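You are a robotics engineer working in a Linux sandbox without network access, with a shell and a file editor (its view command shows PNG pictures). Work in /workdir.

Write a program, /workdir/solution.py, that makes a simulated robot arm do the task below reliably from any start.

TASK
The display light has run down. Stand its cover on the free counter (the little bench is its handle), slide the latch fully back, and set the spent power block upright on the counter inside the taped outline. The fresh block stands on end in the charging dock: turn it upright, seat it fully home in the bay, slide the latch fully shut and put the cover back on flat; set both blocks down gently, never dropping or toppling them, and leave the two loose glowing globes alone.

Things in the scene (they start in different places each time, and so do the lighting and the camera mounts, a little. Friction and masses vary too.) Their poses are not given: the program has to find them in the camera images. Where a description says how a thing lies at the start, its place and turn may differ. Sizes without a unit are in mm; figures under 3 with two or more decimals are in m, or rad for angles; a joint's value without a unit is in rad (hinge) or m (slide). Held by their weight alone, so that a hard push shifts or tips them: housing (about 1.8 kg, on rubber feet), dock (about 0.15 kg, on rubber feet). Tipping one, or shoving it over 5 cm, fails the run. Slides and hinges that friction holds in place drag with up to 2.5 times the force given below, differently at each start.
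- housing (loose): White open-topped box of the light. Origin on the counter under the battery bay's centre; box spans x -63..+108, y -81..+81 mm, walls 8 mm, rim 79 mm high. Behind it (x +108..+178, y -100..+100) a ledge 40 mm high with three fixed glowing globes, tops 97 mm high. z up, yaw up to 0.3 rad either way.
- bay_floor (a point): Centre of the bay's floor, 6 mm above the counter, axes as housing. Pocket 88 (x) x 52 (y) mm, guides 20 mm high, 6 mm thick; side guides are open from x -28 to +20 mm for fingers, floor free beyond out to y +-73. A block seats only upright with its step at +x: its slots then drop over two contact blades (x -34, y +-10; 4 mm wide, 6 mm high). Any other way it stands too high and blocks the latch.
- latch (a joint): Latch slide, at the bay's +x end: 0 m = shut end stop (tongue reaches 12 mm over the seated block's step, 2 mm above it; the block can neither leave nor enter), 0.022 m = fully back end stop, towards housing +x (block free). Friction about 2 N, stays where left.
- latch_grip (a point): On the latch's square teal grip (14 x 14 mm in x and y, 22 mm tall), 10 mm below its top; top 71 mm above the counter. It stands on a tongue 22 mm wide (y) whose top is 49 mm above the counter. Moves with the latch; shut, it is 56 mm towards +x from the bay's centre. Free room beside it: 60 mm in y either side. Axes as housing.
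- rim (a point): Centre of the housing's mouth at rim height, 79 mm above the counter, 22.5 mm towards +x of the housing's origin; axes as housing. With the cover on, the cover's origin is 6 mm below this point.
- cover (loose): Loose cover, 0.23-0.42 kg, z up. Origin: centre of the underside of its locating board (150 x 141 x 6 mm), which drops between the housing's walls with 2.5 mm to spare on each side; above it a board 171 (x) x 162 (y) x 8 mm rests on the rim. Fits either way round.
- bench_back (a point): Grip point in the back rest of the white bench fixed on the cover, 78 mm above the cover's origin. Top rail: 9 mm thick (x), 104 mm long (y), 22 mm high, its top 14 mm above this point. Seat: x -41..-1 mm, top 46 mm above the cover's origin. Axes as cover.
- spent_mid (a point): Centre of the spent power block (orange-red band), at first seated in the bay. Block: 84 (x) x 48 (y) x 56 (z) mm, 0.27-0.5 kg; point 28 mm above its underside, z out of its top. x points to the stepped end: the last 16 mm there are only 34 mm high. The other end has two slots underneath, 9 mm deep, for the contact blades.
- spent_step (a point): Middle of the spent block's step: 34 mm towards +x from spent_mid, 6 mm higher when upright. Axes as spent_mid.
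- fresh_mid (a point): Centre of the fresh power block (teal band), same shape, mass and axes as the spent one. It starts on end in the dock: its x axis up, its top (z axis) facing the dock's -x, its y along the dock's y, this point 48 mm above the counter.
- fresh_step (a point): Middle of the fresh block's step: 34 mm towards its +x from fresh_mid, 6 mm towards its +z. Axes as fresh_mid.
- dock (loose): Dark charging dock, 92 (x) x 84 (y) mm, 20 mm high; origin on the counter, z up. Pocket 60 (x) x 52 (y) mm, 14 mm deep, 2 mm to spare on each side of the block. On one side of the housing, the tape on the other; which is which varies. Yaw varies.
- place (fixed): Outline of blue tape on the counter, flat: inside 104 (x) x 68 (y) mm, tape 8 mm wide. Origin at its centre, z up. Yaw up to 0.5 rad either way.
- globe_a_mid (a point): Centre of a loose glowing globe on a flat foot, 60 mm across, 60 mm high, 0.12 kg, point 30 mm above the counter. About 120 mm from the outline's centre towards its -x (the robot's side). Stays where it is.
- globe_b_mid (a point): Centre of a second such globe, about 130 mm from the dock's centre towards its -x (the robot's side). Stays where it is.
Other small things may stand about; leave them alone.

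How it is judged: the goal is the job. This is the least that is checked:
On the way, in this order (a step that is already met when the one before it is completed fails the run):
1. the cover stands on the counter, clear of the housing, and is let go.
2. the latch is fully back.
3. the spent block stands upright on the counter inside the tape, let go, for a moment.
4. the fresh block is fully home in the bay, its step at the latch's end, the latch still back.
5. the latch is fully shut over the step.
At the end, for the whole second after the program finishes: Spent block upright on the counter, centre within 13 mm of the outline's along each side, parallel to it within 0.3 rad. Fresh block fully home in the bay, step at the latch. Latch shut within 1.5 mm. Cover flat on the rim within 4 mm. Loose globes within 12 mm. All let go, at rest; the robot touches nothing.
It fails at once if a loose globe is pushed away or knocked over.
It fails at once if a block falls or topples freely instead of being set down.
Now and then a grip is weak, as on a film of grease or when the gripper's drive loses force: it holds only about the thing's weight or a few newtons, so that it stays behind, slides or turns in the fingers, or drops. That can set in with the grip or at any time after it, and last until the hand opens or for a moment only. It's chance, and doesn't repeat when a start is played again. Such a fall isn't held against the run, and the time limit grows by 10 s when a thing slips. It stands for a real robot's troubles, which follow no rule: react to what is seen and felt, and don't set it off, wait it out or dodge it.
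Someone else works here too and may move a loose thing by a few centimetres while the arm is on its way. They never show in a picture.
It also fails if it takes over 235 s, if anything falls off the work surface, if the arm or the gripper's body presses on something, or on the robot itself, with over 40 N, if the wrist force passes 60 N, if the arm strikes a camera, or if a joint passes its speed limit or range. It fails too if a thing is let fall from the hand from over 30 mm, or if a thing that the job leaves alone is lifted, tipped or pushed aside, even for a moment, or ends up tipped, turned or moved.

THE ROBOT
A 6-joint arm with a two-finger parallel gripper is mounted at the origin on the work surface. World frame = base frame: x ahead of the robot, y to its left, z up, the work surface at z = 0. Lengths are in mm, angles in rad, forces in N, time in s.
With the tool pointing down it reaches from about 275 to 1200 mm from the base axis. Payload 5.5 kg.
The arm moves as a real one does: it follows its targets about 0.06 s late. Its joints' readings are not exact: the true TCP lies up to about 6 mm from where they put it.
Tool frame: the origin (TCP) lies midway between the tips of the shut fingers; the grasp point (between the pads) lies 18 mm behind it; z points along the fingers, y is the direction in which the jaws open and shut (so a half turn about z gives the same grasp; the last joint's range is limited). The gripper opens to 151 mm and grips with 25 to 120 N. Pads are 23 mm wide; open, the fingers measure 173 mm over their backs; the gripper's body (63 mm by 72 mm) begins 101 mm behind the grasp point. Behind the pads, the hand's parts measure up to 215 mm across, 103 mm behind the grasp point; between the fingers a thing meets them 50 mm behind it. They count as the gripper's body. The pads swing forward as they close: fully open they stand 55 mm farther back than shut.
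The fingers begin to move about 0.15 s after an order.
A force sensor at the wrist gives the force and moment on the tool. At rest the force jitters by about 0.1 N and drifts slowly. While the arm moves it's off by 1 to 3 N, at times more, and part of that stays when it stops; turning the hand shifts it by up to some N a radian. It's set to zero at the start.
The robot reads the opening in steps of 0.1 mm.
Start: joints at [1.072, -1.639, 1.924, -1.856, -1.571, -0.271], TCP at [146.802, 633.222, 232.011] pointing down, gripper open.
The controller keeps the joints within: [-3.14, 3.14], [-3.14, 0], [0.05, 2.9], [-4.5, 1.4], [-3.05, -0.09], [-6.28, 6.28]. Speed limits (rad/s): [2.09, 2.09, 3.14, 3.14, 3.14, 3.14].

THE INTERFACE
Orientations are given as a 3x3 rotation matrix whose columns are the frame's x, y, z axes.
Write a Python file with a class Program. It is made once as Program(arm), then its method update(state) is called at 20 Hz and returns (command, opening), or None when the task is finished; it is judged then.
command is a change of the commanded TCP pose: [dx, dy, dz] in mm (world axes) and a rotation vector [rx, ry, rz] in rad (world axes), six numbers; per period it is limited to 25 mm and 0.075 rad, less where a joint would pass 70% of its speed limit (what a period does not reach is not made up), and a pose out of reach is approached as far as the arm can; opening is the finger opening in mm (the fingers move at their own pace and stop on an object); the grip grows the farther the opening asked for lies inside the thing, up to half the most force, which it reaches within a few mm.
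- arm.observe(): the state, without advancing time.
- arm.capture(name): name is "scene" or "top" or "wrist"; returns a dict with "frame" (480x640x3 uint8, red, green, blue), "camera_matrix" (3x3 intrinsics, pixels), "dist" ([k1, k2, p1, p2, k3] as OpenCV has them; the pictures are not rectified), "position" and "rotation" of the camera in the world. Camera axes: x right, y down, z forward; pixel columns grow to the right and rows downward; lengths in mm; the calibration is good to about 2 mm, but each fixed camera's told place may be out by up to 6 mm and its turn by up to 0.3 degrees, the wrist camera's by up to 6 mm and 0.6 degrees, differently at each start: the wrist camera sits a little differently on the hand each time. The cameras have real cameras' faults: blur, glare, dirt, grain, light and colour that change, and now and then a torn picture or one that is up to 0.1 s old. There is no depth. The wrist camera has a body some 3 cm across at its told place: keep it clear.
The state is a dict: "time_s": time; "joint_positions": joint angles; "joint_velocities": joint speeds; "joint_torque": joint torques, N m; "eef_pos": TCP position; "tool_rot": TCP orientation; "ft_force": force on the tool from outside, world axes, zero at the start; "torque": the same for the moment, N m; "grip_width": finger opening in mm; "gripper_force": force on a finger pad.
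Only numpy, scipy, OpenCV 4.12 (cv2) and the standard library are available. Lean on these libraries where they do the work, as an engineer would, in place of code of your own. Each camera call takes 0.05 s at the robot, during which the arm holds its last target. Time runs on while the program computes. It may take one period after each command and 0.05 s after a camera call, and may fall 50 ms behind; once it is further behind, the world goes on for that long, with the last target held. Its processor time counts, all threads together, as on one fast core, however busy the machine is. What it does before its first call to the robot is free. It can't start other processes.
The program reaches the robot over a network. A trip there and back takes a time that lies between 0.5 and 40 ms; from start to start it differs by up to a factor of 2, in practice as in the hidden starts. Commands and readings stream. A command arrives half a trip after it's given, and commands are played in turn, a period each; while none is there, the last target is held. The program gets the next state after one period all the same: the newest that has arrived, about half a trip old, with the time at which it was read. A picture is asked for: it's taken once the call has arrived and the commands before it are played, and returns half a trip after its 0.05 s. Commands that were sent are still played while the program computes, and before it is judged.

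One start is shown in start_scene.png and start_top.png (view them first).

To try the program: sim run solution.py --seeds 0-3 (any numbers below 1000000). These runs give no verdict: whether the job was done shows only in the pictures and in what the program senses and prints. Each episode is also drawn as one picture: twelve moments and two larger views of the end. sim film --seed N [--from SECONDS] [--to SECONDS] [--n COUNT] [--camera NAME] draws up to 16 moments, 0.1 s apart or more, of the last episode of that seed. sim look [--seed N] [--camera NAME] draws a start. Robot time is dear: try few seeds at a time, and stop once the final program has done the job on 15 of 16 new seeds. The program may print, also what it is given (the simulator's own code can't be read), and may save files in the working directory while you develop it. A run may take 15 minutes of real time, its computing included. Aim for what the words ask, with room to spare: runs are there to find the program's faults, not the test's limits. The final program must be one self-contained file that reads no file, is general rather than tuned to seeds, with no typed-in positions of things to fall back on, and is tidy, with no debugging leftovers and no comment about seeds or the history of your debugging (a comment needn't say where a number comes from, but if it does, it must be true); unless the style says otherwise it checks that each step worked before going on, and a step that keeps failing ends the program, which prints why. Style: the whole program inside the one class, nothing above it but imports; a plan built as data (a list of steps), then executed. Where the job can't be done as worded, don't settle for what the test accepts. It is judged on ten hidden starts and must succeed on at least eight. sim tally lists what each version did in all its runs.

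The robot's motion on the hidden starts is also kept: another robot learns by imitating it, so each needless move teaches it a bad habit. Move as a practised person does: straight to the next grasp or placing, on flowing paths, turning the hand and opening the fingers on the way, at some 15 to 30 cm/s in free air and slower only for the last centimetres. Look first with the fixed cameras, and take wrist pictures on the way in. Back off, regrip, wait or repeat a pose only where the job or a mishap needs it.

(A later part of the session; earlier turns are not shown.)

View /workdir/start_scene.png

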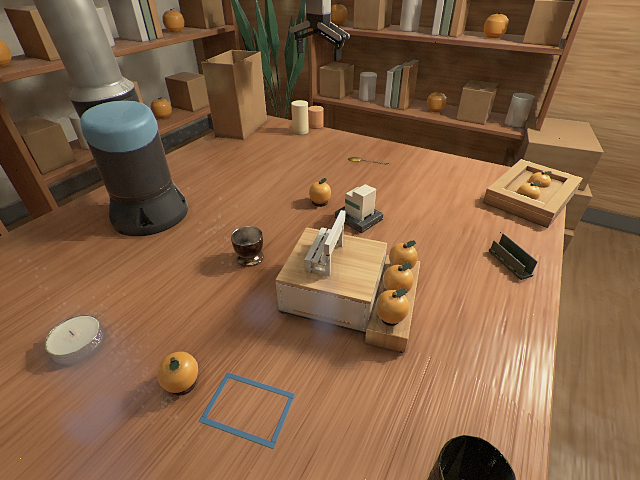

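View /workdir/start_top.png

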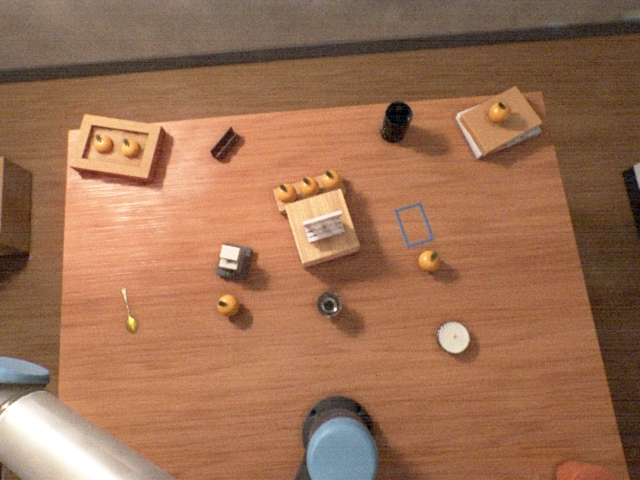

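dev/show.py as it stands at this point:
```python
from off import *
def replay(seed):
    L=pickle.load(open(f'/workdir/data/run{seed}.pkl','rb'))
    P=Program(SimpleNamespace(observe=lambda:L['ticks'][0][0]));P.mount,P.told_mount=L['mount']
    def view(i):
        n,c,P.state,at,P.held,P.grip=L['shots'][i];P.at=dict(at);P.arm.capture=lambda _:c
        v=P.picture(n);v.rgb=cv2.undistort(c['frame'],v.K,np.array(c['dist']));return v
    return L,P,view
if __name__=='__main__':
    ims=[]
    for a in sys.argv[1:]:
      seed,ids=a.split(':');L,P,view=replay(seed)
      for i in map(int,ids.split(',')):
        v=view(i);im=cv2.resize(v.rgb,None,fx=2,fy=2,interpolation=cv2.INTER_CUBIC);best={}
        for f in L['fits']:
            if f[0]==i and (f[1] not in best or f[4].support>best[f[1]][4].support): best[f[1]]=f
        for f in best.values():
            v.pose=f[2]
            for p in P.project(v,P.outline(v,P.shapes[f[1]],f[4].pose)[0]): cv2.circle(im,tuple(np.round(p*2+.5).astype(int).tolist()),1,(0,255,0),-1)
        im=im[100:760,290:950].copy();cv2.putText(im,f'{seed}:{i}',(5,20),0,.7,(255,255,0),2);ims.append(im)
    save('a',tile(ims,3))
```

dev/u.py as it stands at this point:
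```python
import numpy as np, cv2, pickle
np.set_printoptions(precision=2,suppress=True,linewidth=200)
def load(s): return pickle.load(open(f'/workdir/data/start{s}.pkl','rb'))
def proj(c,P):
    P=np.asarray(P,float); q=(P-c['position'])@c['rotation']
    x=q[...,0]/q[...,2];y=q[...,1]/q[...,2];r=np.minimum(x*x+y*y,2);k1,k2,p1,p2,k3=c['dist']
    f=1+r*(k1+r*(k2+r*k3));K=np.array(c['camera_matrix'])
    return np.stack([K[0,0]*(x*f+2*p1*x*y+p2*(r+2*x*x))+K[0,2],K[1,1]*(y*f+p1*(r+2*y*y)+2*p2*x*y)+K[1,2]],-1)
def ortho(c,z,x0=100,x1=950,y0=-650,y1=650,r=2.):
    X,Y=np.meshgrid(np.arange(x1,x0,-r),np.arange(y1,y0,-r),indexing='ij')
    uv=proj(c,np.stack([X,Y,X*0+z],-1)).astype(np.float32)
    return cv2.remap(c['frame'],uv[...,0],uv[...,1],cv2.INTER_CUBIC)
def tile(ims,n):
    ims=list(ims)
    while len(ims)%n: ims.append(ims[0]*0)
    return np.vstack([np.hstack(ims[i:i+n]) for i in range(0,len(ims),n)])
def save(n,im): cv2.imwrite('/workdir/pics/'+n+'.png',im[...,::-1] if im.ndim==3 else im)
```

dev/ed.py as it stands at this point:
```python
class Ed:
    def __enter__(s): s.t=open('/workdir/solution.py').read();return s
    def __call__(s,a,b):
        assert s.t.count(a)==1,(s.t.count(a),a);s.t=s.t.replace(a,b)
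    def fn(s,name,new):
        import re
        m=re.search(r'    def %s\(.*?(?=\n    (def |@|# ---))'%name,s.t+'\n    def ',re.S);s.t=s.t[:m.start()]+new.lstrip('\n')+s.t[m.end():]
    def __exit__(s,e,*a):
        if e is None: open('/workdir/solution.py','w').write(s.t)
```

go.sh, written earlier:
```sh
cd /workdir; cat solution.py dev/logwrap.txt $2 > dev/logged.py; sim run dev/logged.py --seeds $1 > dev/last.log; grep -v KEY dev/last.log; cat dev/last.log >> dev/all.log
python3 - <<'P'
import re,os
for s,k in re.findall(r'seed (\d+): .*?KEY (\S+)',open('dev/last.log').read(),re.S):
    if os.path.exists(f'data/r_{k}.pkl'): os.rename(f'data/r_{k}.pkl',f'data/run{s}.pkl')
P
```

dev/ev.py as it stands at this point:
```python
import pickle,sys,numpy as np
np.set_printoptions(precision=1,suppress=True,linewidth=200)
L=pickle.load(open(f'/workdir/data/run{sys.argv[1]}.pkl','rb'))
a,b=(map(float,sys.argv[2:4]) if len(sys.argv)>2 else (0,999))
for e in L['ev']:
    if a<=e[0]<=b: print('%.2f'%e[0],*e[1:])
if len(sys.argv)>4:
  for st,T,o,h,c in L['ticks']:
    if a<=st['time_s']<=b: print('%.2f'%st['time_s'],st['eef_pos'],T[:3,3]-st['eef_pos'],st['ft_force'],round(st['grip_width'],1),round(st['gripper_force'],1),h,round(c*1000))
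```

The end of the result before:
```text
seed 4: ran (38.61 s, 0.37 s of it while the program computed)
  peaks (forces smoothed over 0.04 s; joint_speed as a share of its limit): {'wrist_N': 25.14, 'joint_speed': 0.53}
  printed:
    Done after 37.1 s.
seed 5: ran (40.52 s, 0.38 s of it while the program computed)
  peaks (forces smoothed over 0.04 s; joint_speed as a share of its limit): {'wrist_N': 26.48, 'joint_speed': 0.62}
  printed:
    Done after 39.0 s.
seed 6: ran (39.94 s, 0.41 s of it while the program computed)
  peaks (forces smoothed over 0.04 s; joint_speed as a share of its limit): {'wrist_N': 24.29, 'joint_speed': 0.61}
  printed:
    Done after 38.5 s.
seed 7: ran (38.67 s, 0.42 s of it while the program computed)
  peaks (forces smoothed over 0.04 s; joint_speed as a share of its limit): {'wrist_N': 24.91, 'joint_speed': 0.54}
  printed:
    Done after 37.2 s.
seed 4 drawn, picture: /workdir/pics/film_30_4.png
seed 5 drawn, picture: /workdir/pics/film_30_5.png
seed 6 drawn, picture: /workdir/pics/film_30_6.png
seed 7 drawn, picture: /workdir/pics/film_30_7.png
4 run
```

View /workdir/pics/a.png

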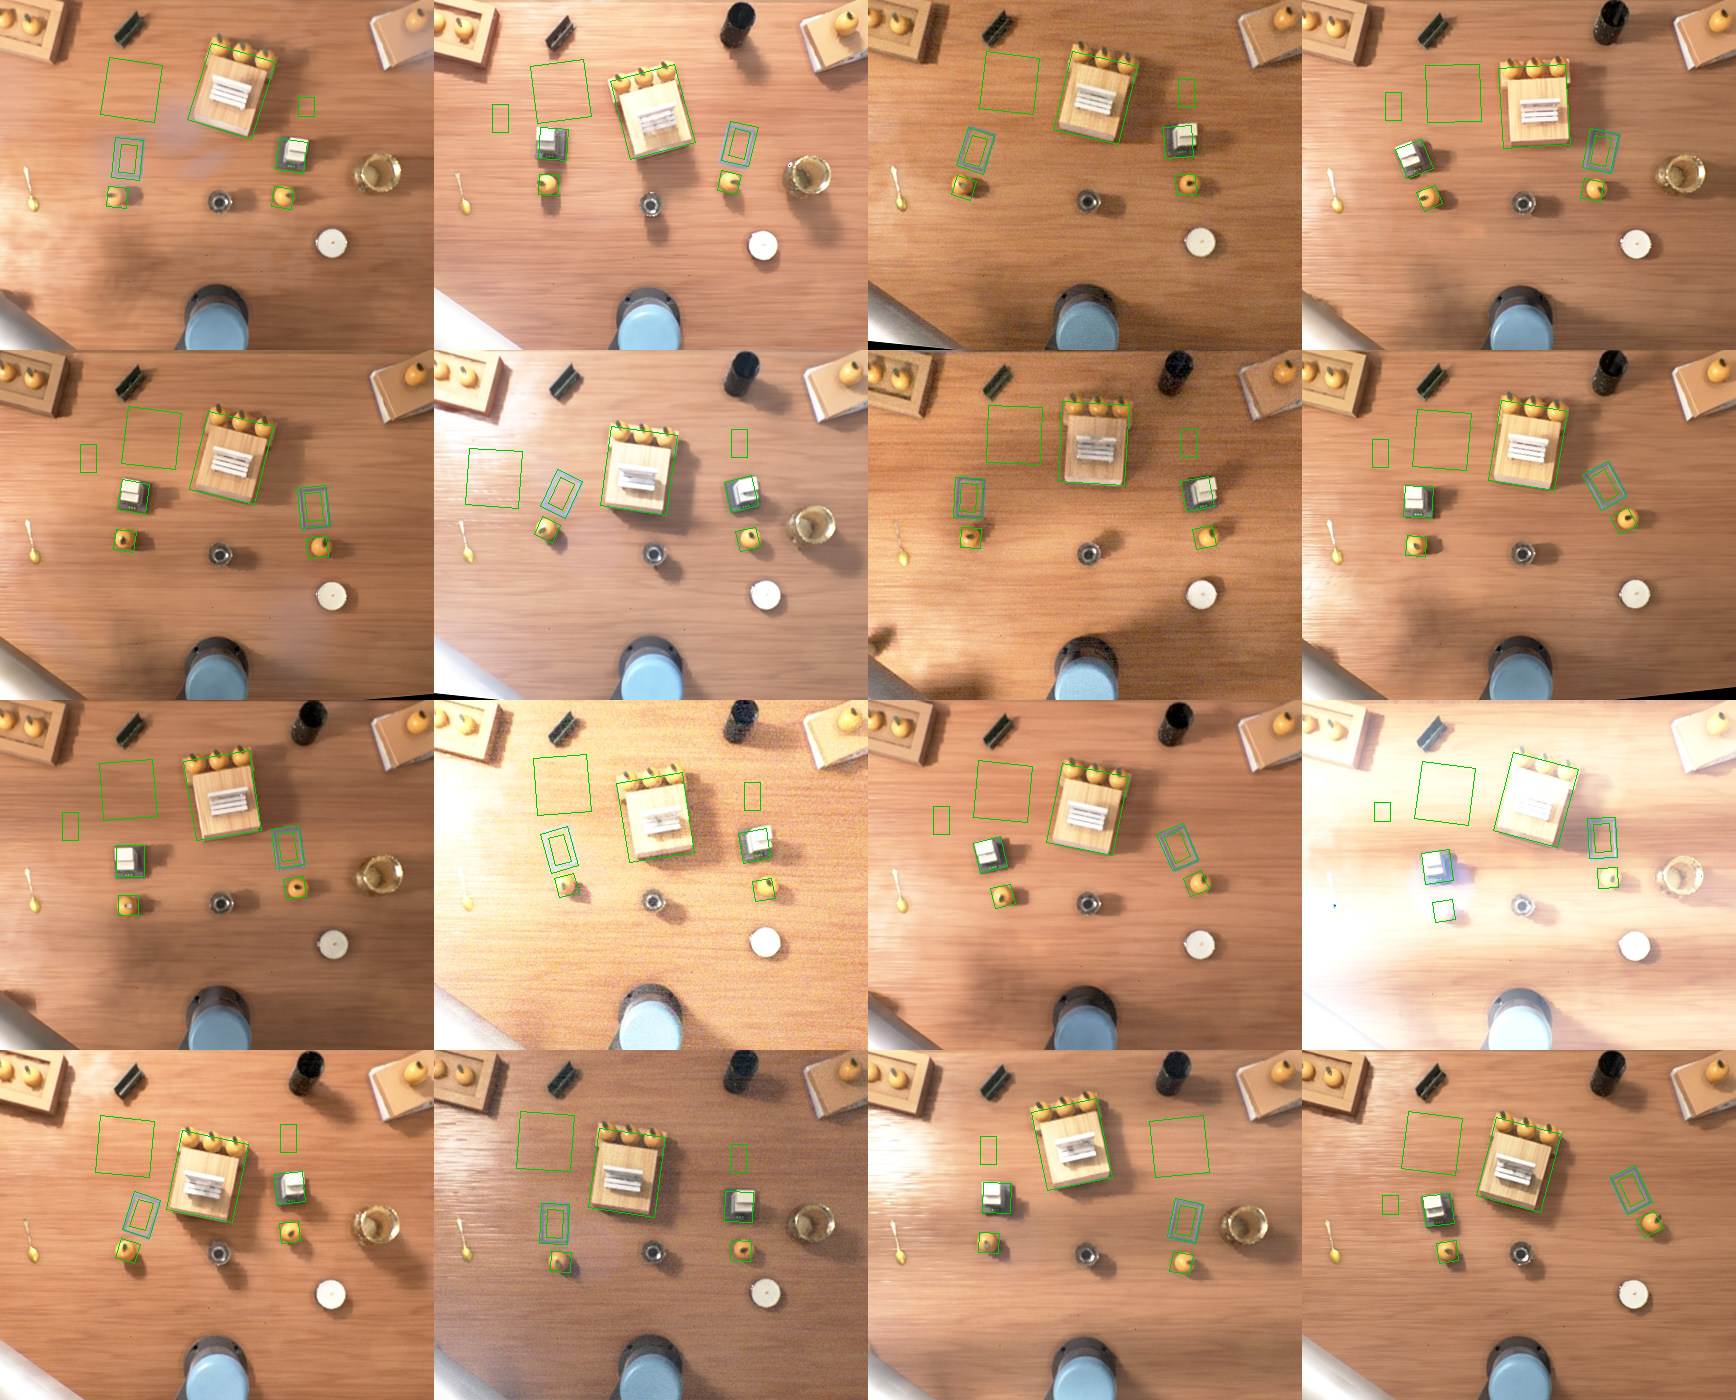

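```bash
cd /workdir/dev; cat > chk.py <<'E'
from show import *
ims=[]
for s in sys.argv[1:]:
    L,P,view=replay(s);at=L['shots'][-1][3]
    def crop(c,p,r): u=proj(c,p);return cv2.resize(cv2.getRectSubPix(c['frame'],(2*r,2*r),tuple(map(float,u))),(240,240),interpolation=cv2.INTER_CUBIC)
    sees=[e for e in L['ev'] if e[1]=='see'];n=lambda e:L['shots'][int(e[3][1:])][1]
    tl=[e[0] for e in L['ev'] if e[1]=='latch'][-1];el=[e for e in sees if e[0]==tl][-1];es=[e for e in sees if e[2]=='spent'][-1]
    row=[crop(L['end'][0],P.apply(at['housing'],(30,0,70)),80),crop(L['end'][1],at['tape'][:3,3],40),crop(n(es),P.apply(at['tape'],(-10,0,0)),100),crop(n(el),P.apply(at['housing'],(25,0,55)),100)]
    cv2.putText(row[0],s,(5,20),0,.7,(255,255,0),2);ims+=row
    big=[(round(e[0],1),e[2],e[6].round().tolist()) for e in sees if norm(e[6])>11]
    print(s,'sets',[float(e[2]) for e in L['ev'] if e[1]=='SET'],'minagree',min(max(e[8]) for e in sees),'shots',len(L['shots']),'cpu',round(sorted(t[4] for t in L['ticks'])[-2],3),big,[(round(e[0],1),e[4].round(1).tolist(),e[5][1].round(1)) for e in L['ev'] if e[1]=='grip' and norm(e[4])>2.5])
save('a',tile(ims,8))
E
python3 chk.py 4 5 6 7; cat > spd.py <<'E'
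from u import *;import sys
L=pickle.load(open(f'/workdir/data/run{sys.argv[1]}.pkl','rb'));S=[t[0] for t in L['ticks']]
t=np.array([s['time_s'] for s in S]);p=np.array([s['eef_pos'] for s in S]);v=np.linalg.norm(np.diff(p,axis=0),axis=1)/np.maximum(np.diff(t),.01)
im=np.full((1100,1900,3),255,np.uint8);k=1900/t[-1]
def pl(x,y,c): cv2.polylines(im,[np.int32(np.c_[x,y])],False,c,1,cv2.LINE_AA)
pl(t[1:]*k,340-v,(0,0,255));pl(t*k,600-p[:,2],(0,140,0));pl(t*k,600-np.array([s['grip_width'] for s in S]),(0,0,0));pl(t*k,340-5*np.array([np.linalg.norm(s['ft_force']) for s in S]),(255,0,0))
for i in range(0,int(t[-1]),2): cv2.putText(im,str(i),(int(i*k),360),0,.4,(0,0,0))
pl(1200-p[:,1]*1.8,1090-p[:,2]*1.8,(0,0,0));save('b',im)
E
python3 spd.py 6
```

View /workdir/pics/a.png

View /workdir/pics/b.png

```text
4 sets [1.0, 0.9, 0.2, 0.2] minagree 0.49 shots 36 cpu 0.04 [] []
5 sets [1.6, -0.3, 0.3, -0.2] minagree 0.58 shots 36 cpu 0.049 [] []
6 sets [0.5, -0.7, -1.7, 0.5] minagree 0.48 shots 36 cpu 0.049 [] [(24.4, [-1.3, 0.2, 3.6], np.float64(0.2))]
7 sets [1.2, 0.8, 0.2, 0.3] minagree 0.52 shots 36 cpu 0.045 [] []
```

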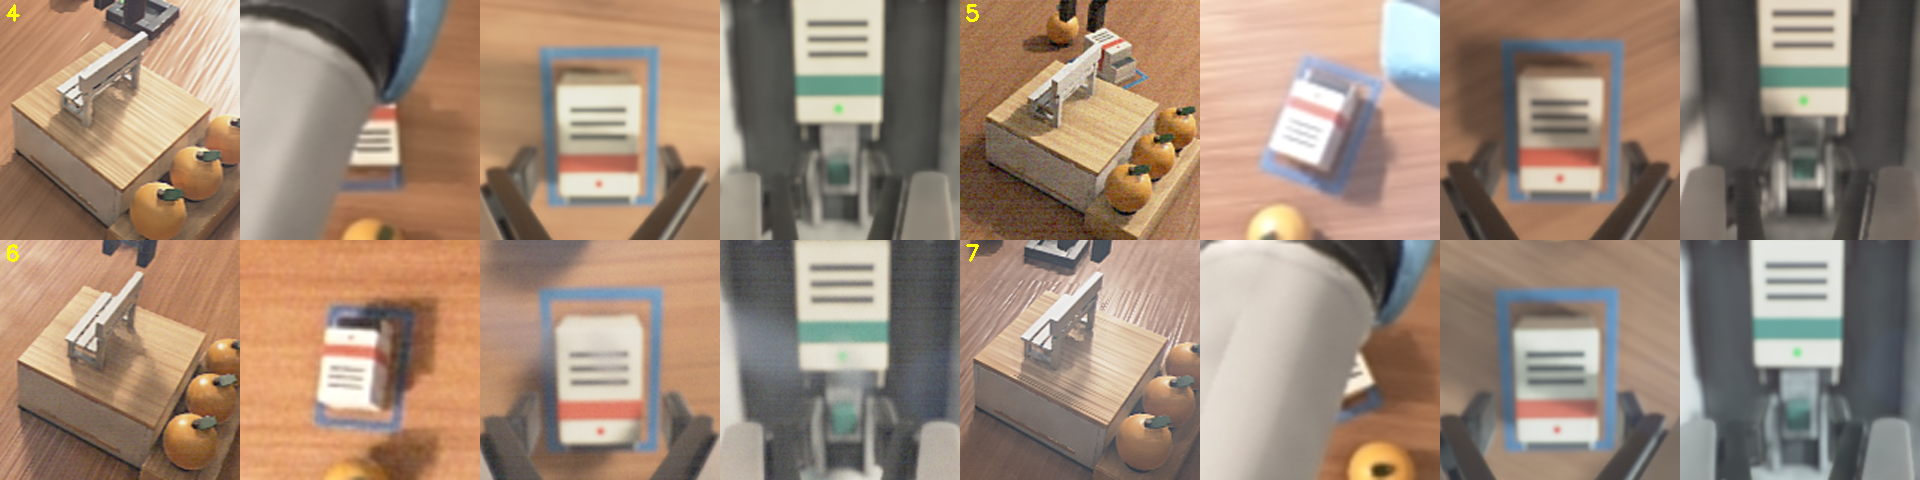

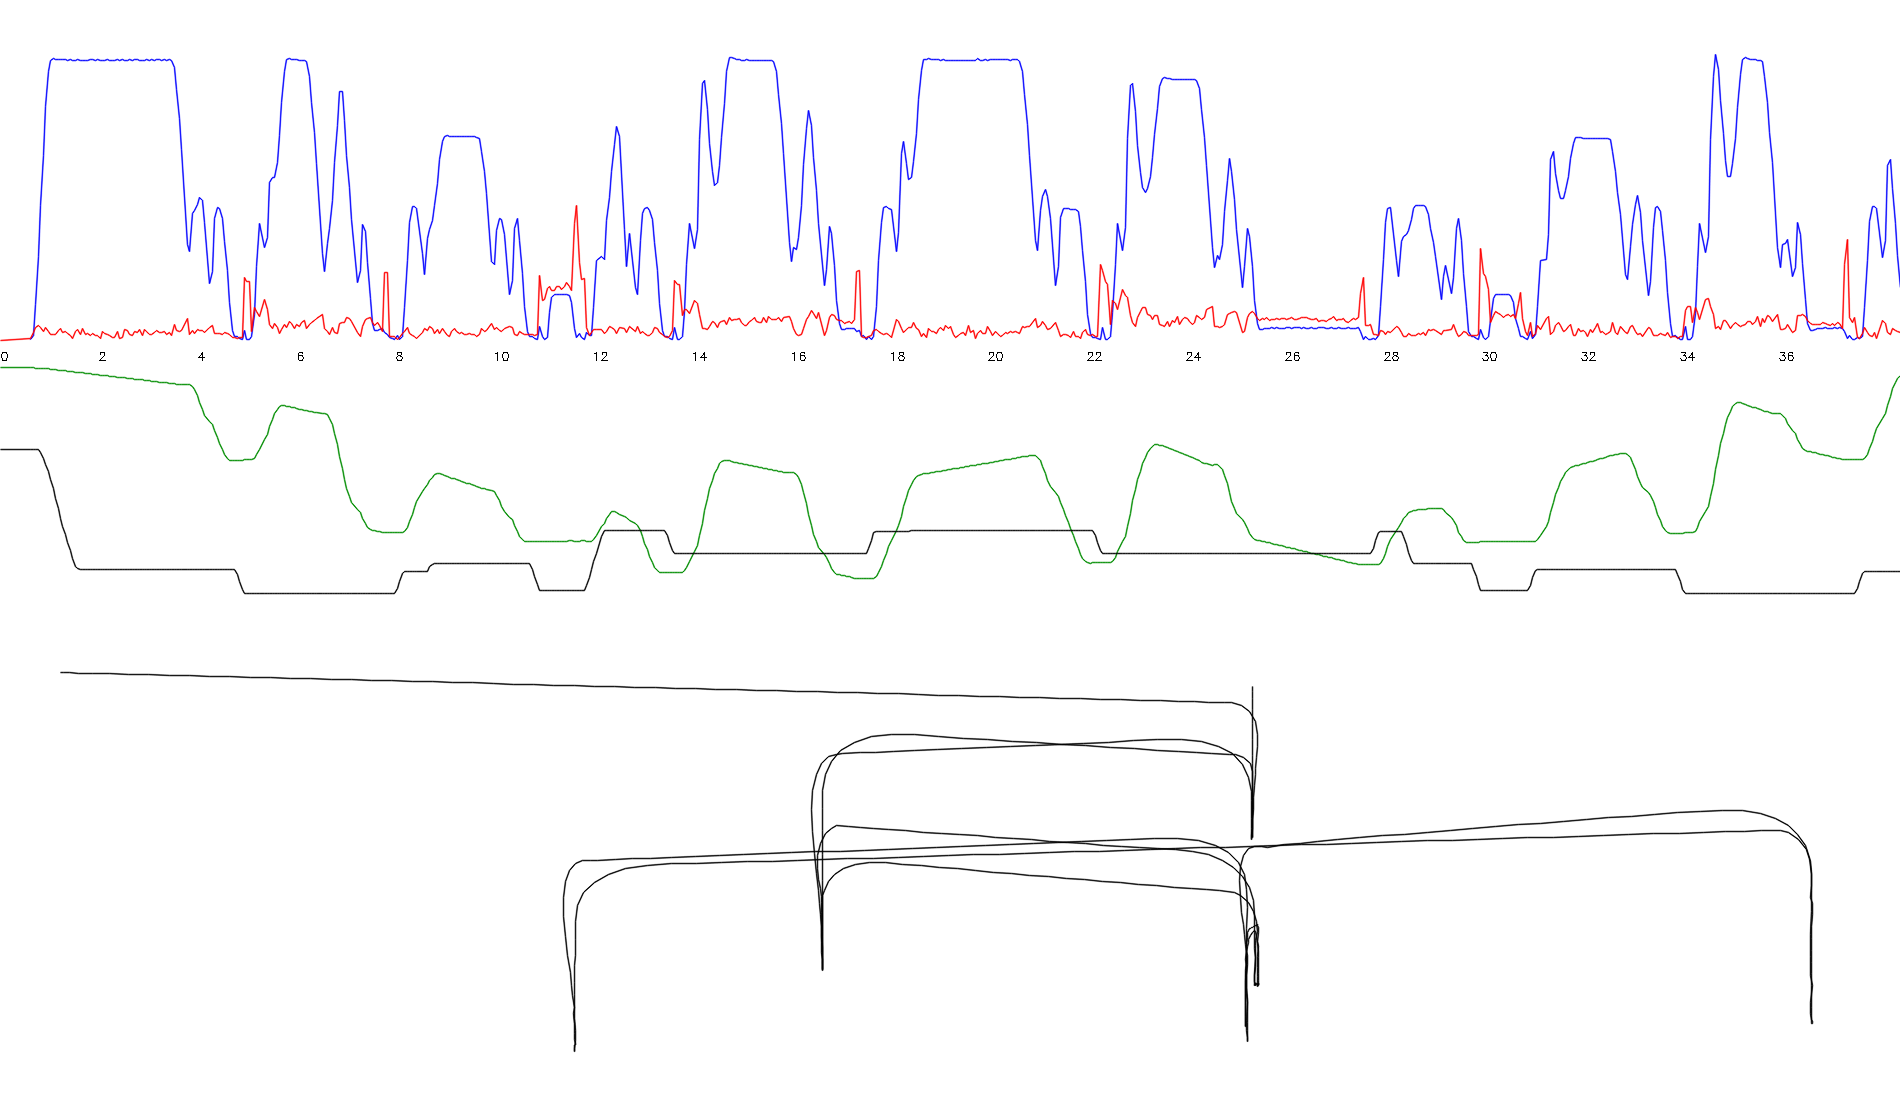

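```bash
cd /workdir/dev; python3 - <<'E'
from ed import Ed
with Ed() as e:
    e('''        change = wanted - self.velocity
        self.velocity = self.velocity + change * min(1, self.ACCELERATION * self.PERIOD / (norm(change) + 1e-9))
''','''        most = self.ACCELERATION * self.PERIOD
        changes = np.split(wanted - self.velocity, (2, 3))      # sideways, up, turning
        self.velocity = self.velocity + np.concatenate([c * most / max(most, norm(c)) for c in changes])
''')
    e("600.0, 1000.0","600.0, 850.0")
E
cat > inj1.txt <<'E'
Base2=Program
class Program(Base2):
    rng=np.random.default_rng()
    def shove(s,n):
        n=next((b for b in ('housing','dock') if n in s.riders(b)),n)
        a=s.rng.uniform(0,6.28);d=(38*np.cos(a),38*np.sin(a),0);t=(0,0,s.rng.uniform(-.2,.2));p=s.at[n][:3,3].copy();s.ev('SHOVE',n,np.array(d),round(t[2],2))
        for m in {n,*s.riders(n)}: s.at[m]=s.moved(s.at[m],d,t,p)
    def choose_grasp(s,name,site):
        r=super().choose_grasp(name,site)
        if name!='spent': s.shove(name)
        return r
    def place(s,name,site,rest):
        if site in('bay','rim'): s.shove('housing')
        yield from super().place(name,site,rest)
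        if site=='counter' and name=='cover': s.shove('housing')
E
sh go.sh 8-10 dev/inj1.txt; for s in 8 9 10; do python3 ev.py $s | grep -E -A4 "SHOVE|SET" | grep -v -E "relax|CLOSED|--"; echo; done
```

```text
seed 8: ran (42.94 s, 0.38 s of it while the program computed)
  peaks (forces smoothed over 0.04 s; joint_speed as a share of its limit): {'wrist_N': 24.04, 'joint_speed': 0.56}
  printed:
    Done after 41.5 s.
seed 9: ran (30.79 s, 0.39 s of it while the program computed)
  peaks (forces smoothed over 0.04 s; joint_speed as a share of its limit): {'wrist_N': 24.88, 'joint_speed': 0.61}
  printed:
    24.8 s, seat the fresh block in the bay: the wrist camera does not find the housing
    25.8 s, seat the fresh block in the bay: the wrist camera does not find the housing
    26.9 s, seat the fresh block in the bay: the wrist camera does not find the housing
    28.0 s, seat the fresh block in the bay: the wrist camera does not find the housing
    29.1 s, seat the fresh block in the bay: the wrist camera does not find the housing
    Giving up: could not seat the fresh block in the bay in 5 tries.
seed 10: ran (46.65 s, 0.34 s of it while the program computed)
  peaks (forces smoothed over 0.04 s; joint_speed as a share of its limit): {'wrist_N': 25.33, 'joint_speed': 0.5}
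  printed:
    Done after 45.2 s.
seed 8 drawn, picture: /workdir/pics/film_33_8.png
seed 9 drawn, picture: /workdir/pics/film_33_9.png
seed 10 drawn, picture: /workdir/pics/film_33_10.png
3 run
0.61 SHOVE housing [27.3 26.5  0. ] 0.17
3.66 see housing #3 [602.7 -26.2   3.1] d [-30.6 -25.6   3.1] [  0.    0.  -16.5] [0.1, 0.64] v 139
3.66 see cover #3 [624.8 -22.6  76.5] d [-0.1 -0.2  0.4] [ 0.   0.  -0.3] [0.71] v 139
4.32 see housing #4 [602.4 -24.4   4.4] d [-0.2  1.8  1.3] [ 0.   0.  -0.1] [0.68] v 68
4.32 see cover #4 [624.6 -20.7  77.7] d [ 0.   0.1 -0.1] [0.  0.  0.3] [0.88] v 68
8.33 SET 1.0 [-3.  -0.6 10.1]
8.93 see cover #8 [679.5 264.8   5.1] d [-0.7 -0.2 -0.3] [ 0.2 -0.6 -0.2] [0.84] v 130
8.93 SHOVE housing [37.8 -3.9  0. ] -0.18
10.29 see housing #10 [603.7 -24.4   5.3] d [-36.5   3.9   0.9] [ 0.   0.  18.1] [0.15, 0.24, 0.15, 0.72] v 206
10.96 see housing #11 [603.6 -24.5   5.5] d [-0.1 -0.1  0.2] [0.  0.  0.2] [0.81] v 83
10.96 latch 0.0
17.55 SET -0.2 [-1.2  1.6  7.8]
18.15 see spent #18 [ 508.1 -213.8   34.8] d [0.6 0.  2.8] [-0.9 -6.5 -0.4] [0.74] v 130
18.15 SHOVE dock [ 24.2 -29.3   0. ] -0.1
20.11 see dock #19 [463.3 265.5   4.4] d [-27.9  36.8   0. ] [ 0.   0.  12.2] [0.07, 0.83] v 149
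20.11 see fresh #19 [463.4 265.7  52.4] d [0.1 0.2 0. ] [0.  0.  0.3] [0.77] v 149
20.77 see dock #20 [462.5 265.6   4.6] d [-0.8  0.1  0.1] [ 0.   0.  -1.1] [0.83] v 75
20.77 see fresh #20 [462.8 265.6  52.6] d [ 0.2 -0.1  0. ] [ 0.   0.  -0.6] [0.77] v 75
22.18 SHOVE housing [ 29.7 -23.7   0. ] -0.07
23.95 grip fresh #22 [0.3 0.1 0. ] [ 0. -0.  0.] [0.94, 0.94, 0.88]
23.95 see housing #22 [604.4 -24.9   4.7] d [-28.5  23.9  -0.5] [0.  0.  7.4] [0.19, 0.9] v 212
24.87 grip fresh #23 [0.1 0.1 0. ] [-0. -0.  0.] [0.94, 0.91, 0.9]
24.87 see housing #23 [603.9 -24.5   3.7] d [-0.5  0.4 -1. ] [0.  0.  0.2] [0.95] v 78
26.98 SET 3.6 [3.8 2.5 6.1]
27.58 see fresh #24 [606.1 -24.1  39.3] d [ 2.   0.3 -1.8] [ 0.3 -1.9 -0.4] [0.46, 0.91] v 130
28.50 see housing #25 [603.7 -24.3   5.1] d [-0.2  0.1  1.4] [ 0.   0.  -0.1] [0.79] v 152
28.66 see housing #26 [603.6 -24.3   5.2] d [-0.1  0.   0.1] [ 0.   0.  -0.1] [0.81] v 114
28.66 latch 22.0
30.62 SHOVE cover [-36.   12.1   0. ] -0.17
32.02 see cover #28 [680.2 265.6   5.7] d [ 36.  -11.5   0.3] [ 0.  -0.  17.4] [0.14, 0.76] v 211
32.69 see cover #29 [679.7 265.7   5.8] d [-0.5  0.2  0.1] [-0.  0. -0.] [0.85] v 74
33.91 grip cover #30 [ 0.2 -0.1  0. ] [0.  0.  0.1] [0.76, 0.79, 0.79]
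33.91 SHOVE housing [  5.2 -37.6   0. ] 0.07
35.62 grip cover #31 [-0.2 -0.   0. ] [0.  0.  0.1] [0.67, 0.8, 0.84]
35.62 see housing #31 [574.6 -43.2   5.4] d [-33.4  19.    0. ] [ 0.   0.  -1.2] [0.11, 0.34] v 159
36.29 grip cover #32 [-0.1 -0.1  0. ] [0.  0.  0.1] [0.68, 0.84, 0.83]
36.29 see housing #32 [575.7 -42.7   5.4] d [1.1 0.5 0. ] [ 0.   0.  -0.1] [0.38, 0.38] v 83
36.91 SET 7.5 [-4.3  4.6  8.7]
37.06 grip cover #33 [ 0.  -0.1  0. ] [0.  0.  0.1] [0.74, 0.85, 0.83]
37.06 see housing #33 [575.8 -41.8   5.4] d [0.1 0.8 0. ] [ 0.  0. -0.] [0.45, 0.31] v 12
37.52 SET 7.5 [-3.9  4.3  8. ]
37.67 grip cover #34 [-0.  -0.1  0. ] [0. 0. 0.] [0.76, 0.84, 0.82]
37.67 see housing #34 [602.5 -24.6   5.4] d [26.7 17.2  0. ] [ 0.   0.  -5.2] [0.42, 0.58] v 12
38.52 SET 6.0 [ 1.9  0.8 -4.5]
38.67 grip cover #35 [ 0. -0.  0.] [0. 0. 0.] [0.78, 0.83, 0.83]
38.67 see housing #35 [602.5 -24.2   5.4] d [0.1 0.5 0. ] [ 0.   0.  -0.1] [0.66] v 12
39.23 SET 6.4 [-2.  -2.4  3.1]
39.38 grip cover #36 [-0.1  0.   0. ] [0. 0. 0.] [0.76, 0.83, 0.82]
39.38 see housing #36 [602.8 -22.1   5.4] d [0.3 2.1 0. ] [ 0.   0.  -1.7] [0.4, 0.4] v 12
40.39 SET 1.3 [-12.    4.9  20.1]
40.99 see cover #37 [625.5 -20.9  77.5] d [ 0.1  0.2 -1.5] [-0.5 -1.2  0.1] [0.79] v 130

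0.62 SHOVE housing [ 36.4 -11.    0. ] -0.08
3.67 see housing #3 [545.4 -28.3   3. ] d [-31.    6.7   3. ] [0.  0.  8.2] [0.12, 0.67] v 136
3.67 see cover #3 [567.3 -24.   77. ] d [-0.3  0.7  0.9] [0. 0. 0.] [0.75] v 136
4.38 see housing #4 [544.9 -28.1   4.6] d [-0.4  0.2  1.5] [ 0.   0.  -0.2] [0.72] v 66
4.38 see cover #4 [567.1 -24.4  77.9] d [ 0.2 -0.7 -0.6] [0. 0. 0.] [0.89] v 66
8.37 SET 1.6 [-2.6  1.4  8.1]
8.97 see cover #8 [ 699.8 -304.9    4.1] d [-0.4  0.2 -2.1] [ 1.  -0.3 -0.2] [0.91] v 130
8.97 SHOVE housing [-31.5 -21.3   0. ] 0.08
10.53 see housing #9 [546.1 -27.9   4.1] d [32.6 21.5 -0.4] [ 0.   0.  -8.4] [0.12, 0.83] v 199
11.10 see housing #10 [546.2 -27.5   4.2] d [0.1 0.4 0.1] [ 0.  0. -0.] [0.84] v 63
11.10 latch 0.0
17.93 SET -0.3 [-1.9 -0.2  8. ]
18.57 see spent #17 [506.3 270.6  32.9] d [ 0.5 -0.6  0.6] [ 0.  -4.1 -0.9] [0.88] v 130
18.57 SHOVE dock [37.3  7.5  0. ] 0.16
20.99 see dock #18 [ 515.  -314.7    4.7] d [-34.2 -10.1   0.1] [  0.    0.  -13.1] [0.23, 0.67] v 162
20.99 see fresh #18 [ 515.  -314.5   52.7] d [-0.1  0.1  0. ] [ 0.  0. -0.] [0.69] v 162
21.61 see dock #19 [ 514.5 -315.1    4.6] d [-0.5 -0.4 -0. ] [ 0.   0.  -0.2] [0.65] v 76
21.61 see fresh #19 [ 514.4 -314.9   52.6] d [-0.   0.1  0. ] [0.  0.  0.5] [0.6] v 76
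23.02 SHOVE housing [-36.  -12.1   0. ] 0.08
24.78 grip fresh #21 [-0.4  0.1  0. ] [-0. -0.  0.] [0.76, 0.76, 0.76]
25.57 SHOVE housing [-35.5 -13.6   0. ] 0.03
25.82 grip fresh #25 [-0.1  0.1  0. ] [-0. -0.  0.] [0.76, 0.72, 0.77]
26.61 SHOVE housing [  2.  -37.9   0. ] -0.08
26.91 grip fresh #29 [-0.  0.  0.] [ 0. -0.  0.] [0.79, 0.76, 0.8]
27.69 SHOVE housing [ -1.3 -38.    0. ] -0.15
27.99 grip fresh #33 [0. 0. 0.] [ 0. -0.  0.] [0.81, 0.78, 0.81]
28.78 SHOVE housing [ 35.7 -13.1   0. ] -0.03
29.08 grip fresh #37 [-0.  0.  0.] [-0.  0.  0.] [0.81, 0.76, 0.81]

0.57 SHOVE housing [-26.4 -27.4   0. ] 0.17
3.52 see housing #3 [566.3  -7.7   0.6] d [28.7 16.6  0.6] [  0.    0.  -14.6] [0.13, 0.35] v 136
3.52 see cover #3 [588.6  -5.1  76.4] d [0.1 6.5 2.8] [ 0.   0.  -4.1] [0.51, 0.75] v 136
4.18 see housing #4 [566.4   0.6   3.3] d [0.1 8.4 2.7] [ 0.   0.  -4.2] [0.45, 0.67] v 68
4.18 see cover #4 [588.4  -3.9  78.5] d [-0.3 -6.2 -0.6] [0.  0.  4.3] [0.58, 0.84] v 68
8.00 SET 1.3 [-4.  -0.9 11.6]
8.55 see cover #8 [674.7 245.1   4.8] d [-0.8 -0.   0.2] [ 0.1 -0.2 -0.3] [0.86] v 130
8.55 SHOVE housing [ -4.9 -37.7   0. ] -0.19
9.87 see housing #10 [567.9  -0.4   5. ] d [ 6.4 36.7  1.6] [ 0.   0.  19.1] [0.11, 0.19, 0.1, 0.77] v 209
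10.64 see housing #11 [567.8   0.    5.1] d [-0.1  0.4  0.1] [0.  0.  0.1] [0.81] v 82
10.64 latch 0.0
17.41 SET 1.8 [-1.1  1.1 11.9]
18.06 see spent #18 [ 512.5 -284.5   32.3] d [ 1.3 -0.2 -0.7] [-1.3 -3.6 -0.9] [0.89] v 130
18.06 SHOVE dock [37.8 -4.1  0. ] 0.04
20.43 see dock #19 [485.6 281.9   3.5] d [-37.2   4.    0.2] [ 0.   0.  -6.1] [0.19, 0.62] v 162
20.43 see fresh #19 [485.6 282.1  51.5] d [-0.1  0.2  0. ] [0.  0.  0.5] [0.55, 0.55] v 162
21.04 see dock #20 [485.4 281.9   3.6] d [-0.2 -0.   0.2] [ 0.   0.  -0.2] [0.74] v 76
21.04 see fresh #20 [485.4 282.1  51.6] d [ 0. -0.  0.] [ 0.   0.  -0.4] [0.69] v 76
24.71 SET 5.9 [-2.  -1.4 16.6]
25.51 see fresh #24 [585.8 429.9  49.6] d [-4.8 -0.2 -2.9] [ 1.1 -2.2 -0.7] [0.39, 0.71] v 130
25.51 SHOVE fresh [-36.  -12.3   0. ] -0.02
25.82 see fresh #25 [582.7 430.4  52.5] d [28.  12.6 -0. ] [-0.  -0.   0.7] [0.12, 0.66] v 160
26.34 see fresh #26 [582.7 430.5  52.5] d [ 0.   0.1 -0. ] [-0.  -0.   0.5] [0.65] v 78
27.76 grip fresh #27 [1.4 0.1 0. ] [ 0. -0.  0.] [0.49, 0.55, 0.57]
27.76 SHOVE housing [ 2.4 37.9  0. ] -0.18
29.68 grip fresh #28 [-2.6  0.2  7.5] [ 0.  -1.4  0. ] [0.58, 0.93, 0.76]
29.68 see housing #29 [574.   15.    4.8] d [  4.1 -22.7  -0. ] [ 0.   0.  14.8] [0.16, 0.25, 0.16, 0.31] v 191
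30.50 grip fresh #30 [ 0.   0.1 -0. ] [0. 0. 0.] [0.94, 0.95, 0.94]
30.50 see housing #30 [568.2  -0.4   3.9] d [ -5.8 -15.3  -0.9] [0. 0. 4.] [0.31, 0.9] v 86
33.18 SET 0.5 [-1.7 -1.  11.3]
33.73 see fresh #32 [568.3  -0.9  38. ] d [ 0.4 -0.6 -0.1] [-0.1 -0.1 -1.2] [0.96] v 130
34.65 see housing #33 [567.9   0.1   4.4] d [-0.2  0.5  0.8] [ 0.   0.  -0.3] [0.79] v 158
34.87 see housing #34 [567.8   0.2   4.6] d [-0.1  0.   0.2] [ 0.   0.  -0.1] [0.81] v 80
34.87 latch 22.0
36.83 SHOVE cover [  6.1 -37.5   0. ] -0.1
38.45 see cover #36 [674.8 244.7   4.9] d [-6.7 37.1  0.2] [ 0.  -0.  10.1] [0.2, 0.86] v 164
39.07 see cover #37 [674.7 245.1   4.9] d [-0.1  0.4 -0. ] [ 0. -0.  0.] [0.86] v 75
40.28 grip cover #38 [0.1 0.  0. ] [0.  0.  0.1] [0.83, 0.82, 0.82]
40.28 SHOVE housing [20.7 31.9  0. ] -0.06
41.65 grip cover #39 [-0.3 -0.   0. ] [0. 0. 0.] [0.83, 0.84, 0.83]
41.65 see housing #39 [545.2  44.8   4.9] d [-42.4  12.7   0. ] [0.  0.  3.5] [0.13, 0.37] v 161
42.27 grip cover #40 [ 0. -0.  0.] [0. 0. 0.] [0.84, 0.84, 0.82]
42.27 see housing #40 [565.6  -1.    4.9] d [ 20.4 -45.8   0. ] [0.  0.  2.9] [0.34, 0.67] v 78
44.10 SET -0.6 [-11.9   2.8  19.8]
44.70 see cover #42 [589.3  -3.9  77. ] d [-0.1  1.1 -0.9] [ 0.8 -0.8  0.4] [0.83] v 130
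```

```bash
cd /workdir/dev; python3 ev.py 10 21 30; python3 ev.py 10 22 24.8 t | awk 'NR%3==0'; python3 ev.py 8 25.2 27.2 t | awk 'NR%2==0'; cat > inhand.py <<'E'
from show import *
for s in sys.argv[1:]:
    L,P,view=replay(s);print(s,[float(e[2]) for e in L['ev'] if e[1]=='SET'])
    for i,sh in enumerate(L['shots']):
        if sh[4] in('fresh','spent'):
            v=view(i);v=P.relative(v,v.tool);ray=P.grip[:3,3]-v.pose[:3,3];ray/=ray[2];o=[]
            for d in (-4,0,4):
                T=P.moved(P.grip,ray*d)
                for _ in range(3): f=P.fit(v,P.shapes['fresh'],T,np.array([3,.3,3,0,0,.002]));T=f.pose
                o.append(f)
            f=max(o,key=lambda f:f.support);print('  ',i,sh[4],P.grip[[0,2],3],f.pose[[0,2],3],round(f.agree,2))
E
python3 inhand.py 1 4 5 6 7 8 10
```

```text
21.04 see dock #20 [485.4 281.9   3.6] d [-0.2 -0.   0.2] [ 0.   0.  -0.2] [0.74] v 76
21.04 see fresh #20 [485.4 282.1  51.6] d [ 0. -0.  0.] [ 0.   0.  -0.4] [0.69] v 76
22.21 CLOSED 46.782 61 [-2.  -2.   4.3]
22.46 grip fresh #21 [-0.1  0.1 -3.5] [-0.  -6.2  0. ] [0.55, 0.69, 0.69]
23.62 grip fresh #22 [1.4 0.2 0. ] [0. 0. 0.] [0.64, 0.77, 0.76]
24.34 grip fresh #23 [0.2 0.1 0. ] [ 0. -0.  0.] [0.62, 0.7, 0.69]
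24.66 relax [594.8 429.3  35. ] [-5.3 -2.8 13.5]
24.71 SET 5.9 [-2.  -1.4 16.6]
25.51 see fresh #24 [585.8 429.9  49.6] d [-4.8 -0.2 -2.9] [ 1.1 -2.2 -0.7] [0.39, 0.71] v 130
25.51 SHOVE fresh [-36.  -12.3   0. ] -0.02
25.82 see fresh #25 [582.7 430.4  52.5] d [28.  12.6 -0. ] [-0.  -0.   0.7] [0.12, 0.66] v 160
26.34 see fresh #26 [582.7 430.5  52.5] d [ 0.   0.1 -0. ] [-0.  -0.   0.5] [0.65] v 78
27.51 CLOSED 46.556 63 [ 0.  -0.6  2.5]
27.76 grip fresh #27 [1.4 0.1 0. ] [ 0. -0.  0.] [0.49, 0.55, 0.57]
27.76 SHOVE housing [ 2.4 37.9  0. ] -0.18
29.68 grip fresh #28 [-2.6  0.2  7.5] [ 0.  -1.4  0. ] [0.58, 0.93, 0.76]
29.68 see housing #29 [574.   15.    4.8] d [  4.1 -22.7  -0. ] [ 0.   0.  14.8] [0.16, 0.25, 0.16, 0.31] v 191
23.62 grip fresh #22 [1.4 0.2 0. ] [0. 0. 0.] [0.64, 0.77, 0.76]
24.71 SET 5.9 [-2.  -1.4 16.6]
22.11 [488.5 282.7  36.3] [-0.2 -0.  -0.3] [-2.6 -2.   4.4] 46.8 60.8 None 1
22.26 [488.4 282.7  36.4] [-0.1  0.   6. ] [ 1.7 -0.1 -2.4] 46.8 61.8 fresh 0
22.41 [487.6 282.5  45.9] [ 0.7  0.2 16. ] [-0.1 -0.4 -4.9] 46.8 62.0 fresh 1
22.62 [487.6 282.5  67.5] [ 0.7  0.2 26.6] [-1.5 -0.4 -7.3] 46.7 63.7 fresh 0
22.77 [487.9 282.7 101.1] [ 0.4  0.1 23.8] [ 1.6  0.1 -3. ] 46.7 63.7 fresh 0
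22.93 [489.  284.1 129.1] [6.7 9.  9.4] [-1.3 -2.9 -3. ] 46.7 63.8 fresh 1
23.07 [499.2 297.8 138.8] [15.1 21.1 -0.8] [-0.2 -1.4 -1.4] 46.7 63.8 fresh 0
23.23 [519.6 326.6 137.3] [19.2 26.5 -0.5] [-0.2 -0.9 -2.8] 46.7 63.9 fresh 0
23.38 [544.2 360.9 136. ] [18.8 25.8 -0.3] [-1.1  0.  -4.4] 46.7 63.9 fresh 0
23.52 [567.5 393.3 134.9] [13.7 18.8 -0.1] [ 0.3  2.1 -3.8] 46.7 63.9 fresh 0
23.74 [585.8 418.7 134.3] [6.5 7.5 0.4] [-1.9 -3.2 -3.6] 46.7 63.9 fresh 0
23.89 [593.1 427.4 132.7] [  1.1   1.2 -10.8] [ 1.8  1.4 -1.5] 46.7 63.9 fresh 1
24.04 [594.4 428.9 115.7] [  0.3   0.3 -24.7] [ 0.5 -1.3 -2.1] 46.7 63.9 fresh 0
24.19 [594.4 429.2  83.5] [  0.6   0.4 -18.7] [ 0.3  0.  -5.9] 46.7 63.9 fresh 0
24.34 [594.4 429.3  59.9] [  0.8   0.4 -11.4] [ 0.3 -0.9 -4.8] 46.7 63.9 fresh 23
24.56 [595.1 429.6  44.2] [ 0.2  0.  -9.6] [ 0.6 -0.3 -4.3] 46.7 63.9 fresh 0
24.71 [596.  429.7  34.8] [-1.2 -0.4  0.2] [-2.  -1.4 16.6] 46.7 65.9 None 2
26.98 SET 3.6 [3.8 2.5 6.1]
25.28 [588.4 -27.4  57.8] [ 0.3 -0.1 -1. ] [ 1.1  0.6 -3.8] 46.7 62.1 fresh 0
25.38 [588.7 -27.4  56.7] [ 0.1 -0.  -1.1] [ 1.4  0.2 -3.6] 46.7 62.1 fresh 1
25.48 [588.7 -27.4  55.6] [ 0.  -0.1 -1.2] [-1.2  3.6 -3.4] 46.7 62.2 fresh 0
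25.58 [588.6 -27.4  54.4] [ 0.1 -0.  -1.2] [-1.4  0.  -2.5] 47.1 41.0 fresh 1
25.68 [588.5 -27.4  53.3] [ 0.2 -0.  -1.2] [-0.3 -0.2 -2.7] 47.3 30.8 fresh 0
25.78 [588.6 -27.4  52.1] [ 0.2 -0.  -1.2] [-0.8  0.3 -3.1] 47.3 30.6 fresh 0
25.88 [588.6 -27.4  50.9] [ 0.2 -0.  -1.2] [-0.7  0.  -3. ] 47.3 30.5 fresh 0
25.98 [588.6 -27.4  49.7] [ 0.2 -0.  -1.2] [-0.3  0.2 -2.4] 47.3 30.6 fresh 0
26.08 [588.6 -27.4  48.5] [ 0.2 -0.  -1.2] [-0.4  0.5 -6.3] 46.6 71.0 fresh 0
26.18 [588.7 -27.4  47.2] [ 0.1 -0.  -1.2] [ 0.4  0.5 -3.5] 46.6 70.5 fresh 0
26.28 [588.7 -27.4  46. ] [ 0.1 -0.  -1.2] [ 0.9  0.3 -3.9] 46.6 70.5 fresh 0
26.38 [588.7 -27.4  44.8] [ 0.  -0.  -1.2] [ 1.1  0.4 -3.3] 46.6 70.5 fresh 2
26.48 [588.7 -27.4  43.6] [ 0.  -0.  -1.2] [ 1.   0.7 -3.6] 46.6 70.5 fresh 0
26.58 [588.7 -27.4  42.4] [ 0.  -0.  -1.2] [ 0.8  0.7 -4.1] 46.6 70.5 fresh 0
26.68 [588.7 -27.4  41.2] [ 0.  -0.  -1.2] [ 0.9  0.6 -3.6] 46.6 70.5 fresh 0
26.78 [588.7 -27.4  40. ] [ 0.  -0.  -1.2] [ 0.6  1.  -3.7] 46.6 70.5 fresh 0
26.88 [588.7 -27.4  38.8] [ 0.  -0.  -1.2] [ 0.5  0.8 -3.3] 46.6 70.5 fresh 0
26.98 [588.9 -27.4  38. ] [-0.2 -0.   0.2] [3.8 2.5 6.1] 46.6 71.3 None 0
27.08 [588.8 -27.4  38.3] [-0.1 -0.  -0. ] [1.  0.7 0.3] 46.6 71.0 None 2
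27.18 [588.7 -27.4  38.2] [ 0. -0.  0.] [ 0.6  0.5 -0.2] 51.5 0.0 None 1
1 [1.0, -0.2, -0.6, 5.8, 6.0, 5.4, 5.8, 1.0]
   14 spent [  1.   -10.68] [ 0.27 -7.06] 0.71
   15 spent [  1.24 -10.68] [ 0.67 -7.95] 0.68
   16 spent [  1.2  -10.68] [ 0.73 -8.85] 0.74
   20 fresh [ -7.76 -13.83] [ -7.94 -12.94] 0.6
   21 fresh [ -7.6  -13.83] [-9.   -9.94] 0.79
   22 fresh [ -8.19 -13.83] [ -8.43 -13.25] 0.78
4 [1.0, 0.9, 0.2, 0.2]
   14 spent [  1.   -10.68] [  1.04 -10.57] 0.72
   15 spent [  1.09 -10.68] [ 0.84 -9.49] 0.84
   16 spent [  1.11 -10.68] [  1.08 -10.54] 0.75
   20 fresh [ -7.76 -13.83] [ -6.67 -17.18] 0.73
   21 fresh [ -7.55 -13.83] [ -8.12 -12.81] 0.95
   22 fresh [ -7.78 -13.83] [ -7.95 -13.26] 0.95
5 [1.6, -0.3, 0.3, -0.2]
   14 spent [  1.   -10.68] [ 0.73 -8.49] 0.67
   15 spent [  1.31 -10.68] [ 1.23 -9.89] 0.74
   16 spent [  1.42 -10.68] [  1.25 -10.03] 0.73
   20 fresh [ -7.76 -13.83] [ -7.82 -12.39] 0.63
   21 fresh [ -7.42 -13.83] [-8.78 -9.85] 0.81
   22 fresh [ -8.02 -13.83] [ -8.17 -12.82] 0.91
6 [0.5, -0.7, -1.7, 0.5]
   14 spent [  1.   -10.68] [ 0.68 -9.03] 0.71
   15 spent [  1.25 -10.68] [ 0.48 -8.29] 0.73
   16 spent [  1.2  -10.68] [ 0.75 -9.11] 0.73
   20 fresh [ -7.76 -13.83] [ -7.89 -13.09] 0.67
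   21 fresh [ -7.6  -13.83] [ -8.84 -10.41] 0.82
   22 fresh [ -8.86 -10.26] [ -8.52 -10.96] 0.83
7 [1.2, 0.8, 0.2, 0.3]
   14 spent [  1.   -10.68] [ 1.08 -9.59] 0.74
   15 spent [  1.43 -10.68] [ 0.95 -8.39] 0.71
   16 spent [  1.28 -10.68] [  0.95 -10.  ] 0.76
   20 fresh [ -7.76 -13.83] [ -7.65 -14.9 ] 0.62
   21 fresh [ -8.04 -13.83] [ -8.53 -11.77] 0.92
   22 fresh [ -7.81 -13.83] [ -8.36 -12.03] 0.94
8 [1.0, -0.2, 3.6, 7.5, 7.5, 6.0, 6.4, 1.3]
   15 spent [  1.   -10.68] [-0.74 -8.18] 0.42
   16 spent [ 4.58 -9.43] [ 2.7  -2.63] 0.66
   17 spent [ 0.19 -4.  ] [ 0.58 -5.52] 0.81
   21 fresh [ -7.76 -13.83] [ -7.36 -15.24] 0.7
   22 fresh [ -7.98 -13.83] [ -8.15 -12.44] 0.94
   23 fresh [ -7.67 -13.83] [ -8.01 -12.69] 0.94
10 [1.3, 1.8, 5.9, 0.5, -0.6]
   15 spent [  1.   -10.68] [ 0.87 -9.77] 0.64
   16 spent [  1.18 -10.68] [ 0.82 -9.62] 0.83
   17 spent [  1.1  -10.68] [  1.2  -10.82] 0.8
   21 fresh [ -7.76 -13.83] [ -7.21 -17.16] 0.69
   22 fresh [ -7.86 -17.37] [ -5.74 -18.76] 0.68
   23 fresh [ -6.45 -17.37] [ -5.33 -20.32] 0.67
   27 fresh [ -7.76 -13.83] [-8.43 -7.96] 0.65
   28 fresh [ -6.33 -13.83] [-9.12 -5.  ] 0.95
   29 fresh [-8.9  -6.31] [-9.04 -5.96] 0.92
   30 fresh [-8.9  -6.31] [-8.78 -6.6 ] 0.94
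   31 fresh [-8.87 -6.31] [-8.75 -6.65] 0.93
```

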